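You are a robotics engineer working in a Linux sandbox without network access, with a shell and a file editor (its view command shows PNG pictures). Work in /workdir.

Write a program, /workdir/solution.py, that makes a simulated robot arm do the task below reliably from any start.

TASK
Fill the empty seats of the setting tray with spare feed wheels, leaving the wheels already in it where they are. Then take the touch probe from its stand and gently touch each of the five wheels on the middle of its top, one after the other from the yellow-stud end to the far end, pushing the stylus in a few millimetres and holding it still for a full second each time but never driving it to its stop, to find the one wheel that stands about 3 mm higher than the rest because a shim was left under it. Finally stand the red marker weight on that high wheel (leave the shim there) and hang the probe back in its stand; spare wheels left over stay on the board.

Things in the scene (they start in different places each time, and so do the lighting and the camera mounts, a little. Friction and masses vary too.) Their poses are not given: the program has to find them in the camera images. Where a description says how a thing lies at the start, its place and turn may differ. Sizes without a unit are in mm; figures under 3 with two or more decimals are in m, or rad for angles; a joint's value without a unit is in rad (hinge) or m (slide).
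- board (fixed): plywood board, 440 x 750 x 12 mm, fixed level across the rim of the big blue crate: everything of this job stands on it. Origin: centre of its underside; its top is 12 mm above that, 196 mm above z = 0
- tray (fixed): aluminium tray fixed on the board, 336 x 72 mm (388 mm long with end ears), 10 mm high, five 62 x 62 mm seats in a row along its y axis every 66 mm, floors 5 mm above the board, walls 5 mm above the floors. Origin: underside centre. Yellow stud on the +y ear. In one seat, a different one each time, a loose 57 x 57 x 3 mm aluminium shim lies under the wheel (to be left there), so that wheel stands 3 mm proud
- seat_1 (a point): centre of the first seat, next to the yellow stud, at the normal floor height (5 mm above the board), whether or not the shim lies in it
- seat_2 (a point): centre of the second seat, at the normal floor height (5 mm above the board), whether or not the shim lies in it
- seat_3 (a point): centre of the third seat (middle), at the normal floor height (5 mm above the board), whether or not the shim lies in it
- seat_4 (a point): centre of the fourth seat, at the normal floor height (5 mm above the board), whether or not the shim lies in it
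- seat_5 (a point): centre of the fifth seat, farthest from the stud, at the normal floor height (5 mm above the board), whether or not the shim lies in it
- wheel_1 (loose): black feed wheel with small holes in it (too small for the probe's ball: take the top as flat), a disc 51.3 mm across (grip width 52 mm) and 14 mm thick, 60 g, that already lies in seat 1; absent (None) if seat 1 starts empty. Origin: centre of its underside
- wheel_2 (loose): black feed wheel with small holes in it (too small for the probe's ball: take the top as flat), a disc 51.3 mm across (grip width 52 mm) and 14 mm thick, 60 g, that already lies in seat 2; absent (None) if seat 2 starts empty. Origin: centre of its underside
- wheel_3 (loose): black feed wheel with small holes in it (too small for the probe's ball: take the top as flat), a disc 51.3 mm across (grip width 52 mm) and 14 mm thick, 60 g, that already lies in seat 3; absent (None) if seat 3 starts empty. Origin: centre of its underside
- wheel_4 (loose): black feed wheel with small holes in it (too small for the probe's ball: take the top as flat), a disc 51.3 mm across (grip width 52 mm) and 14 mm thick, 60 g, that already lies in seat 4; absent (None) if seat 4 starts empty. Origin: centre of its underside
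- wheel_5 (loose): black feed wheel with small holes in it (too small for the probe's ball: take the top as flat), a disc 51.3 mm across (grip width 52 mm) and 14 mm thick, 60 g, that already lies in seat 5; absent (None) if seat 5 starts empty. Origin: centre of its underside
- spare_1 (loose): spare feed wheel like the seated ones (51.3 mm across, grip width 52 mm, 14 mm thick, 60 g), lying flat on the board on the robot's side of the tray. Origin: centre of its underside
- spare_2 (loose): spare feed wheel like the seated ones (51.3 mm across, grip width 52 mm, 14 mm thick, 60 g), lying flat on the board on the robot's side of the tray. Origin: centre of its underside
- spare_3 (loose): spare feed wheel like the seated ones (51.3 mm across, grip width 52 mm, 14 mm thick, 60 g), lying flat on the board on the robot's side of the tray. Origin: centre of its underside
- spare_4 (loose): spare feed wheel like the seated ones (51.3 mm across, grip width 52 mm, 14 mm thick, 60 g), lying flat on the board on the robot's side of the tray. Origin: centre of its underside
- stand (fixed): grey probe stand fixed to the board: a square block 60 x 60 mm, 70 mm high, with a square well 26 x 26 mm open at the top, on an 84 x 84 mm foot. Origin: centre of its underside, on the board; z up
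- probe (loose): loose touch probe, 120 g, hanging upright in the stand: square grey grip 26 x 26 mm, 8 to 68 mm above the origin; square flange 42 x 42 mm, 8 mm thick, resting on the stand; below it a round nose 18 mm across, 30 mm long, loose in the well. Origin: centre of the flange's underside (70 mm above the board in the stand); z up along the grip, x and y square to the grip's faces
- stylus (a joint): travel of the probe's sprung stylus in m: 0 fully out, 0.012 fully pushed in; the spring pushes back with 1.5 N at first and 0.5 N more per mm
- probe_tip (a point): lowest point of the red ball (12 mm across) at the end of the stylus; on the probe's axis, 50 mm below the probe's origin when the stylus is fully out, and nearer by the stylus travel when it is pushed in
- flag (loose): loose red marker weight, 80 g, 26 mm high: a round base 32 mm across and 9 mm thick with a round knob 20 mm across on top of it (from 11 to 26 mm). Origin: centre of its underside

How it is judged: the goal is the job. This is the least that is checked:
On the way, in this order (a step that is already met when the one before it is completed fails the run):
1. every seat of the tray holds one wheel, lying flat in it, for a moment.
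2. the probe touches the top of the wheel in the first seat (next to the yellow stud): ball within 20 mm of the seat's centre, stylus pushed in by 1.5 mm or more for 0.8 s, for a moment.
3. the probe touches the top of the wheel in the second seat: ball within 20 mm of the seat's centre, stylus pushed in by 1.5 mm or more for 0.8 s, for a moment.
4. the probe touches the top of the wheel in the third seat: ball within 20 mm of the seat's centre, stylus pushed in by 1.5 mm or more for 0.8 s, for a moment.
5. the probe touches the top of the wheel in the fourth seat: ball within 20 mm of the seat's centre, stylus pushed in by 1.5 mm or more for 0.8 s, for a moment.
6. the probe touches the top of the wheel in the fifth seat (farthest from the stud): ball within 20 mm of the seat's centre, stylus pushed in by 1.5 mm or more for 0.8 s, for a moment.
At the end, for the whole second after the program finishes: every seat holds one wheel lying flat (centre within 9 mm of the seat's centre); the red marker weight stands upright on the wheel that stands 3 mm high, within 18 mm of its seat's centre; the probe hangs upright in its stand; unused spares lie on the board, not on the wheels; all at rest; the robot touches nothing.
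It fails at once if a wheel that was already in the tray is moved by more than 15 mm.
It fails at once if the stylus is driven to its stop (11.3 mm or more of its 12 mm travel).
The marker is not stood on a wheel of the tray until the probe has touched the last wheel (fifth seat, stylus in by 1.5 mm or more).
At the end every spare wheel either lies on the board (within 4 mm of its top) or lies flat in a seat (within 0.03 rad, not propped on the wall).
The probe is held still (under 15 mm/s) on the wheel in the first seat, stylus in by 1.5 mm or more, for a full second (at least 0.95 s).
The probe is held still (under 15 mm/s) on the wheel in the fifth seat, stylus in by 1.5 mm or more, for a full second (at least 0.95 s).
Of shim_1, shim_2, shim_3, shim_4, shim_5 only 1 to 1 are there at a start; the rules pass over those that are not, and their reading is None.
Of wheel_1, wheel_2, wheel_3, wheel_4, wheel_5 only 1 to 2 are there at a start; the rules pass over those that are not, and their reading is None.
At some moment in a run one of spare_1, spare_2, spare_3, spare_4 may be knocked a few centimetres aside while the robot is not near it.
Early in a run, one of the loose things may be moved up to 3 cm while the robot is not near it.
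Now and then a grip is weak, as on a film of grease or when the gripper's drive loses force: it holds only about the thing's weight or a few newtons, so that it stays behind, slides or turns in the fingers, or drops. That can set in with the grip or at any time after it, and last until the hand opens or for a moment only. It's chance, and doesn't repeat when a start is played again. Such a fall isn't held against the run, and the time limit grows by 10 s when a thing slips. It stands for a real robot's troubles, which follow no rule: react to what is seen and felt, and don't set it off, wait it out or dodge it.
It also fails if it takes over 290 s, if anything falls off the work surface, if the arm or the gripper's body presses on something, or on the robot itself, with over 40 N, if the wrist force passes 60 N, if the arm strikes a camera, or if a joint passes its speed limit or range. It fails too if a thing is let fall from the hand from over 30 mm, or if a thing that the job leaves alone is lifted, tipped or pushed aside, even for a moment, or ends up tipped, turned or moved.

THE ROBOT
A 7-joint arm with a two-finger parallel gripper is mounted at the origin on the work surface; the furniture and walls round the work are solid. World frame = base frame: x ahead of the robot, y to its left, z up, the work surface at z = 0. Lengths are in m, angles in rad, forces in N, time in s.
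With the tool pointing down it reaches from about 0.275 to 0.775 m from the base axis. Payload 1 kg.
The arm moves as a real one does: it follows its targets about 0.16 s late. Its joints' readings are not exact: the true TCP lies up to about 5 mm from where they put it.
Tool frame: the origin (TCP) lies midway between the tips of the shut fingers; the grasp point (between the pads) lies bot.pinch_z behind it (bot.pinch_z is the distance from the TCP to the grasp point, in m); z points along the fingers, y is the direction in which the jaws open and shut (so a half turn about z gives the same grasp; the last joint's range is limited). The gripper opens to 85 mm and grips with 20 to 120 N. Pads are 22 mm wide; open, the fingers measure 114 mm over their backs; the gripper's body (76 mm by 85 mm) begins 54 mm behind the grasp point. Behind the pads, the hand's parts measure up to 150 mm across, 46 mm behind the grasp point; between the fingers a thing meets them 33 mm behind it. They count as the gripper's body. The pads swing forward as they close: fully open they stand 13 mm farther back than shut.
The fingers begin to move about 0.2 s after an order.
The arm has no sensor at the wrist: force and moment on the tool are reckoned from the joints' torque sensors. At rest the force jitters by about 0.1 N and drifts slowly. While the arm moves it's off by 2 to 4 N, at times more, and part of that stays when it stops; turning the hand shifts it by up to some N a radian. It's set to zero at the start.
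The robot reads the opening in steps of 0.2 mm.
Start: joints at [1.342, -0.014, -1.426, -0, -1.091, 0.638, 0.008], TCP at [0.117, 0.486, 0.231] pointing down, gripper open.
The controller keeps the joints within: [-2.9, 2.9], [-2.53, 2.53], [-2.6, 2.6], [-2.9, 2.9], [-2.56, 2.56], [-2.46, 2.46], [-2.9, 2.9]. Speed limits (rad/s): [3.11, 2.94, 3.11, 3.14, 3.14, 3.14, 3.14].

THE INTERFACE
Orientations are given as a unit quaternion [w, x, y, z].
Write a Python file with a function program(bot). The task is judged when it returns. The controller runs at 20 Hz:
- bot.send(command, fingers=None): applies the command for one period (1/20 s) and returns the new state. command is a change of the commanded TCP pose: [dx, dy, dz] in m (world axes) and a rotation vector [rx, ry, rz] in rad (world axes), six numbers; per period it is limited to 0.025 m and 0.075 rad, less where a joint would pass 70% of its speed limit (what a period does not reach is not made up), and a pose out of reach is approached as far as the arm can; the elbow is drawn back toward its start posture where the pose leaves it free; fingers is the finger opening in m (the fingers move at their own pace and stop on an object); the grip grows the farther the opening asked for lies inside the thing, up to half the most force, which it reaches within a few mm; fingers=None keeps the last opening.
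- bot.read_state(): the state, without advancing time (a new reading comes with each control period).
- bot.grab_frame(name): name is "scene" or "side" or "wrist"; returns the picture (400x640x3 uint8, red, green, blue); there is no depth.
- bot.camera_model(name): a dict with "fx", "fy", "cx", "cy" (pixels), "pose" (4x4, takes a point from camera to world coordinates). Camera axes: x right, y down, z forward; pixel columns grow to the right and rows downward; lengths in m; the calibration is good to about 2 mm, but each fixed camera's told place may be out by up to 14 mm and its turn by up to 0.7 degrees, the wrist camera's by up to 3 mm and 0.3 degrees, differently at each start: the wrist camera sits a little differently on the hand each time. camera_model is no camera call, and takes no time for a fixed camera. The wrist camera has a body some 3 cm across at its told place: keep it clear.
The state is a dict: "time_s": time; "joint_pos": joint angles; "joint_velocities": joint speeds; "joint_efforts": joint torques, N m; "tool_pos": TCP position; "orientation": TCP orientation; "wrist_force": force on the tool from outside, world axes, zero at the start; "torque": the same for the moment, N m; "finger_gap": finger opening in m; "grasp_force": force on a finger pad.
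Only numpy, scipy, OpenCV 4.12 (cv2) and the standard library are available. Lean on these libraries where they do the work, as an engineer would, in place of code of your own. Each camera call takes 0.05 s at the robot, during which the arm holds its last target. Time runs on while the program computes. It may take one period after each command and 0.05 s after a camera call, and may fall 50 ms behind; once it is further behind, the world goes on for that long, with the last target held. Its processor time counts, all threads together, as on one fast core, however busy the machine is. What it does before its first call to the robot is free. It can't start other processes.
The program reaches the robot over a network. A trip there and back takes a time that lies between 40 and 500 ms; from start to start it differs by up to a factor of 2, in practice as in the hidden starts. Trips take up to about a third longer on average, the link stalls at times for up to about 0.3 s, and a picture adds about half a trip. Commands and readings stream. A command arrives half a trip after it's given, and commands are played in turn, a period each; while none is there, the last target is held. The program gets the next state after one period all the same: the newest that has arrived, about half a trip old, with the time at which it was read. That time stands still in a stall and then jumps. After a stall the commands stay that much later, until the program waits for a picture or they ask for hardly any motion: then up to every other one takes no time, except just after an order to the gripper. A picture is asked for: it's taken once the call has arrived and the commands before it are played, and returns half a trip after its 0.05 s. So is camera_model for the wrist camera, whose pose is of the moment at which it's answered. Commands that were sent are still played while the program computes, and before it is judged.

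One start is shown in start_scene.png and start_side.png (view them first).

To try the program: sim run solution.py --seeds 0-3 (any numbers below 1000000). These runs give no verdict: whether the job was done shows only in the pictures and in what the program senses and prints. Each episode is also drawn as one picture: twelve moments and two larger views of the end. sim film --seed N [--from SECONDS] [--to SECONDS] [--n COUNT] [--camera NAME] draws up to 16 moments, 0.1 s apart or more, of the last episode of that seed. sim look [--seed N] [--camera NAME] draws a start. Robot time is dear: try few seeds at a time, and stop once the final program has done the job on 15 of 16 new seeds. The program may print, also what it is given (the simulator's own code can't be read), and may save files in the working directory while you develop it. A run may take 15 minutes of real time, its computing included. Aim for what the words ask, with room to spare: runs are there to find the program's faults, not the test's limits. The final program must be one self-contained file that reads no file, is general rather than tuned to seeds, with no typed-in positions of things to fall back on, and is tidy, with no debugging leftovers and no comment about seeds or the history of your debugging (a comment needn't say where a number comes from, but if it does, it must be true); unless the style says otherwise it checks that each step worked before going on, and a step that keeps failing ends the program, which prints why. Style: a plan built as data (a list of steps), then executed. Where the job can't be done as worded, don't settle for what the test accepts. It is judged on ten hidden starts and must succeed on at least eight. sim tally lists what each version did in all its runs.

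View /workdir/start_scene.png

View /workdir/start_side.png

```bash
cd /workdir; ls -la; sim --help; sim run --help; sim look --help; sim film --help; nproc; python3 -c "import cv2,scipy,numpy;print(cv2.__version__,scipy.__version__,numpy.__version__)"
```

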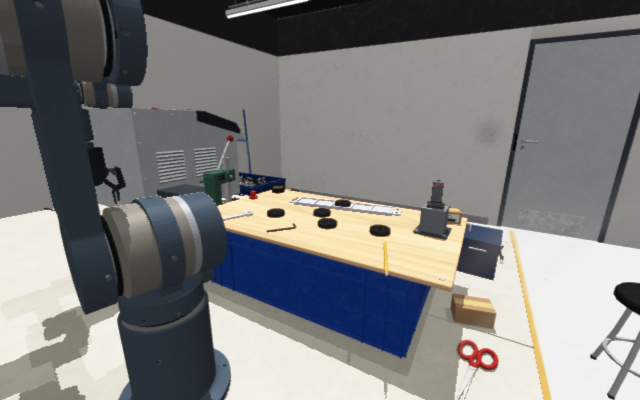

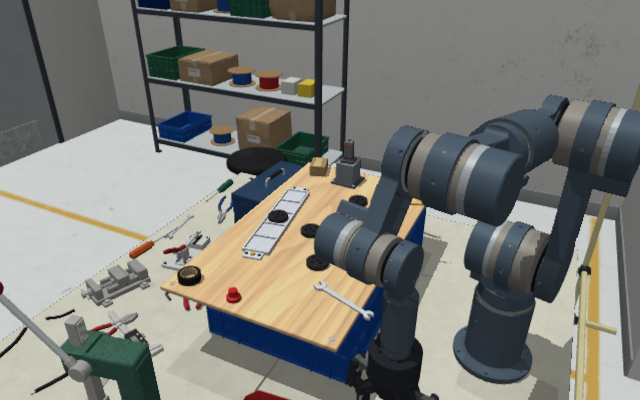

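```text
total 632
drwxr-xr-x  3 agent agent   4096 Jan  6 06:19 .
drwxr-xr-x 23 root  root    4096 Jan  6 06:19 ..
drwxr-xr-x  2 agent agent   4096 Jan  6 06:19 pics
-rw-r--r--  1 agent agent 312342 Jan  1  1970 start_scene.png
-rw-r--r--  1 agent agent 318236 Jan  1  1970 start_side.png
usage: sim [-h] {run,look,film,tally} ...

positional arguments:
  {run,look,film,tally}

options:
  -h, --help            show this help message and exit
usage: sim run [-h] [--seeds SEEDS] [--film] program

positional arguments:
  program

options:
  -h, --help     show this help message and exit
  --seeds SEEDS
  --film
usage: sim look [-h] [--seed SEED] [--camera CAMERA]

options:
  -h, --help       show this help message and exit
  --seed SEED
  --camera CAMERA
usage: sim film [-h] [--seed SEED] [--from START] [--to STOP] [--n N]
                [--camera CAMERA]

options:
  -h, --help       show this help message and exit
  --seed SEED
  --from START
  --to STOP
  --n N
  --camera CAMERA
4
4.12.0 1.16.1 2.3.5
```

```bash
cd /workdir; for s in 1 2 3; do sim look --seed $s; done; sim look --seed 1 --camera wrist; ls pics
```

```text
picture: /workdir/pics/look_1.png
picture: /workdir/pics/look_2.png
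picture: /workdir/pics/look_3.png
picture: /workdir/pics/look_4.png
look_1.png
look_2.png
look_3.png
look_4.png
```

View /workdir/pics/look_1.png

View /workdir/pics/look_4.png

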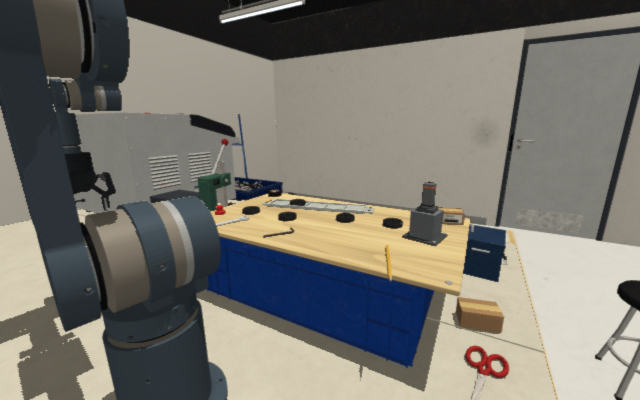

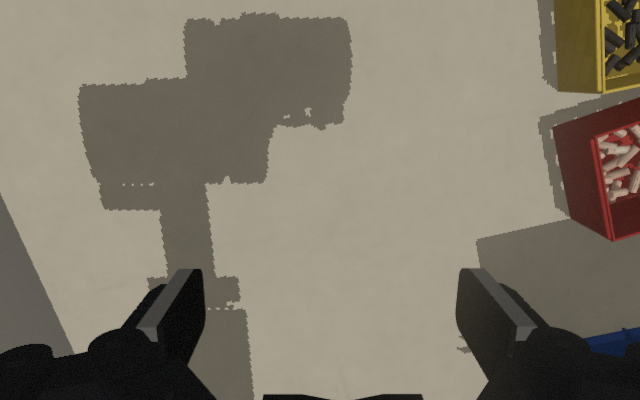

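```bash
mkdir -p /workdir/dev /workdir/d; cd /workdir; cat > dev/e1.py <<'E'
import numpy as np, cv2, pickle, time
from scipy.spatial.transform import Rotation as R
np.set_printoptions(precision=4,suppress=True)
def rot(s):
    q=s['orientation']; return R.from_quat([q[1],q[2],q[3],q[0]])
def program(bot):
    s=bot.read_state(); print(s, bot.pinch_z, [a for a in dir(bot) if a[0]!='_'])
    for n in ['scene','side','wrist']: print(n,bot.camera_model(n))
    T=np.eye(4);T[:3,:3]=rot(s).as_matrix();T[:3,3]=s['tool_pos']
    print(T, np.linalg.inv(T)@np.array(bot.camera_model('wrist')['pose']))
    tag=int(abs(bot.camera_model('side')['pose'][0][3])*1e6)%10000
    out={n:(bot.grab_frame(n),bot.camera_model(n)) for n in ['scene','side']}
    pickle.dump(out,open(f'd/e1_{tag}.pkl','wb'))
    p=np.array(s['tool_pos']); r=rot(s)
    for i in range(30):
        s=bot.send([0,0,0.007,0,0,0]); print(i,s['time_s'],s['tool_pos'],s['wrist_force'])
    for i in range(20):
        s=bot.send([0,0,0.0,0,0,0]); print(i,s['time_s'],s['tool_pos'],s['wrist_force'])
E
sim run dev/e1.py --seeds 0
```

```text
seed 0: ran (4.7 s)
  peaks (forces smoothed over 0.04 s; joint_speed as a share of its limit): {'wrist_N': 0.86, 'joint_speed': 0.13}
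  printed:
    {'time_s': 0.0, 'joint_pos': array([ 1.3416, -0.0137, -1.4268,  0.0001, -1.0915,  0.6384,  0.0076]), 'joint_velocities': array([-0.0013, -0.0005, -0.001 ,  0.    ,  0.0002,  0.0015,  0.0004]), 'joint_efforts': array([ -0.0191, -28.3765,  28.9614,  -1.0637,   1.9141,   0.0166,
             0.0178]), 'tool_pos': array([0.1172, 0.4857, 0.2307]), 'orientation': array([ 0.0004,  0.7857,  0.6186, -0.0005]), 'wrist_force': array([0., 0., 0.]), 'torque': array([-0.0021, -0.0014, -0.0032]), 'grasp_force': 0.0, 'finger_gap': 0.085456} 0.0187 ['Unreachable', 'camera_model', 'grab_frame', 'pinch_z', 'read_state', 'send']
    scene {'fx': 283.5728785053418, 'fy': 283.5728785053418, 'cx': 325.31290182295885, 'cy': 197.5598415086593, 'pose': array([[ 0.466 , -0.2317,  0.8539, -0.2252],
           [-0.884 , -0.0811,  0.4604, -0.4422],
           [-0.0374, -0.9694, -0.2426,  0.4659],
           [ 0.    ,  0.    ,  0.    ,  1.    ]])}
    side {'fx': 504.31007335905196, 'fy': 504.31007335905196, 'cx': 319.6828659150797, 'cy': 200.84480769181417, 'pose': array([[-0.9071, -0.1997,  0.3706, -0.0037],
           [-0.4209,  0.4498, -0.7878,  1.0027],
           [-0.0094, -0.8705, -0.492 ,  0.9051],
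           [ 0.    ,  0.    ,  0.    ,  1.    ]])}
    wrist {'fx': 422.58564253504017, 'fy': 422.58564253504017, 'cx': 314.27912575459493, 'cy': 198.23969881480255, 'pose': array([[ 0.9721, -0.2261, -0.063 ,  0.1265],
           [-0.2347, -0.9362, -0.2616,  0.5545],
           [ 0.0001,  0.2691, -0.9631,  0.3723],
           [ 0.    ,  0.    ,  0.    ,  1.    ]])}
    [[ 0.2346  0.9721 -0.0004  0.1172]
     [ 0.9721 -0.2346 -0.0013  0.4857]
     [-0.0013 -0.     -1.      0.2307]
     [ 0.      0.      0.      1.    ]] [[-0.0001 -0.9635 -0.2678  0.0689]
     [ 1.     -0.0002  0.0001 -0.0071]
     [-0.0002 -0.2678  0.9635 -0.1417]
     [ 0.      0.      0.      1.    ]]
    0 0.8083 [0.1172 0.4857 0.2307] [ 0.0441 -0.1976  0.0022]
    1 0.8583 [0.1172 0.4857 0.2307] [ 0.0038 -0.2399  0.0272]
    2 0.9083 [0.1172 0.4857 0.2307] [ 0.0526 -0.1343 -0.0163]
    3 0.9583 [0.1172 0.4857 0.2307] [-0.0366 -0.0725  0.1144]
    4 1.0083 [0.1172 0.4856 0.2312] [ 0.2109  0.2398 -1.3249]
    5 1.0583 [0.117  0.485  0.2338] [-0.4677  0.3781 -1.5728]
    6 1.1083 [0.117  0.4848 0.2388] [-0.3511  0.5392 -3.1512]
    7 1.1583 [0.1171 0.4853 0.2456] [-0.8062 -0.2988 -0.3835]
    8 1.2083 [0.1173 0.4861 0.2532] [ 0.1434  0.1612 -1.2004]
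    9 1.2583 [0.1174 0.4866 0.261 ] [0.0092 0.262  0.1334]
    10 1.3083 [0.1175 0.4869 0.2686] [-1.4976  1.0793 -1.1453]
    11 1.3583 [0.1175 0.4869 0.276 ] [-0.9955  1.0721 -1.1365]
    12 1.4083 [0.1174 0.4868 0.2835] [-0.4082  1.5293 -1.1682]
    13 1.4583 [0.1174 0.4867 0.291 ] [ 0.4146 -0.4272 -1.1467]
    14 1.5083 [0.1174 0.4867 0.2985] [-0.0239  0.4712 -0.989 ]
    15 1.5583 [0.1174 0.4866 0.3058] [-1.3833  0.7153 -1.1352]
    16 1.6083 [0.1174 0.4866 0.3128] [ 0.0099  0.2698 -1.8606]
    17 1.6583 [0.1174 0.4866 0.3198] [-0.6277  1.7747 -2.2951]
    18 1.7083 [0.1174 0.4865 0.3268] [-0.6709 -0.0078 -1.1207]
    19 1.7583 [0.1174 0.4864 0.3338] [-0.4715  1.1037 -2.4326]
    20 1.8083 [0.1174 0.4864 0.3407] [-0.1527 -0.2989 -0.9385]
    21 1.8583 [0.1173 0.4864 0.3477] [-0.2837  0.4013 -0.9521]
    22 1.9083 [0.1173 0.4863 0.3547] [-0.2738  0.0838 -1.6726]
    23 1.9583 [0.1173 0.4861 0.3617] [-0.3741  0.9527 -1.2763]
    24 2.0083 [0.1172 0.4858 0.3687] [-1.7123  0.5466 -1.1658]
    25 2.0583 [0.1171 0.4855 0.3756] [-1.0604 -0.2073 -1.8176]
    26 2.1083 [0.117  0.485  0.3825] [-0.2748  1.0883 -2.1676]
    27 2.1583 [0.1169 0.4844 0.3893] [ 0.088   0.8648 -1.6732]
    28 2.2083 [0.1168 0.4841 0.3962] [-2.7928  1.3566 -1.1413]
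    29 2.2583 [0.1168 0.4841 0.4032] [-1.3855  0.395  -0.9851]
    0 2.3083 [0.1168 0.4841 0.4102] [ 0.7361  0.4128 -0.5543]
    1 2.3583 [0.1168 0.484  0.4172] [-1.2945  0.2908 -2.2797]
    2 2.4083 [0.1168 0.484  0.4242] [-0.9833  0.2453 -1.4766]
    3 2.4583 [0.1168 0.4841 0.4311] [-0.4389  0.5191 -1.0373]
    4 2.5083 [0.1169 0.4845 0.4367] [-0.6156 -0.7221 -0.527 ]
    5 2.5583 [0.1171 0.4851 0.4404] [0.0571 0.4173 0.0099]
    6 2.6083 [0.1171 0.4854 0.4419] [ 0.3959  0.3207 -0.6097]
    7 2.6583 [0.1171 0.4853 0.4419] [-0.0217  0.3956 -0.918 ]
    8 2.7083 [0.1171 0.4852 0.4415] [-0.3798  0.1099 -1.7444]
    9 2.7583 [0.1171 0.4853 0.4412] [-0.3963  0.11   -1.5443]
    10 2.8083 [0.1171 0.4854 0.4411] [-0.6768  0.081  -1.4631]
    11 2.8583 [0.1171 0.4855 0.4411] [-0.869  -0.0232 -1.2119]
    12 2.9083 [0.1172 0.4856 0.4412] [-0.3089 -0.267  -1.1473]
    13 2.9583 [0.1172 0.4857 0.4412] [-0.0996  0.1739 -0.8527]
    14 3.0083 [0.1172 0.4857 0.4413] [-0.2801  0.3391 -1.1946]
    15 3.0583 [0.1172 0.4858 0.4414] [ 0.7195  0.4907 -1.5484]
    16 3.1083 [0.1172 0.4859 0.4414] [ 0.7873  0.5961 -1.5364]
    17 3.1583 [0.1173 0.486  0.4415] [ 0.5204 -0.0905 -1.8384]
    18 3.2083 [0.1173 0.4861 0.4415] [ 0.4903 -0.1408 -1.6237]
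    19 3.2583 [0.1173 0.4862 0.4416] [ 0.5592  0.0497 -1.0743]
seed 0 drawn, picture: /workdir/pics/film_1_0.png
1 run
```

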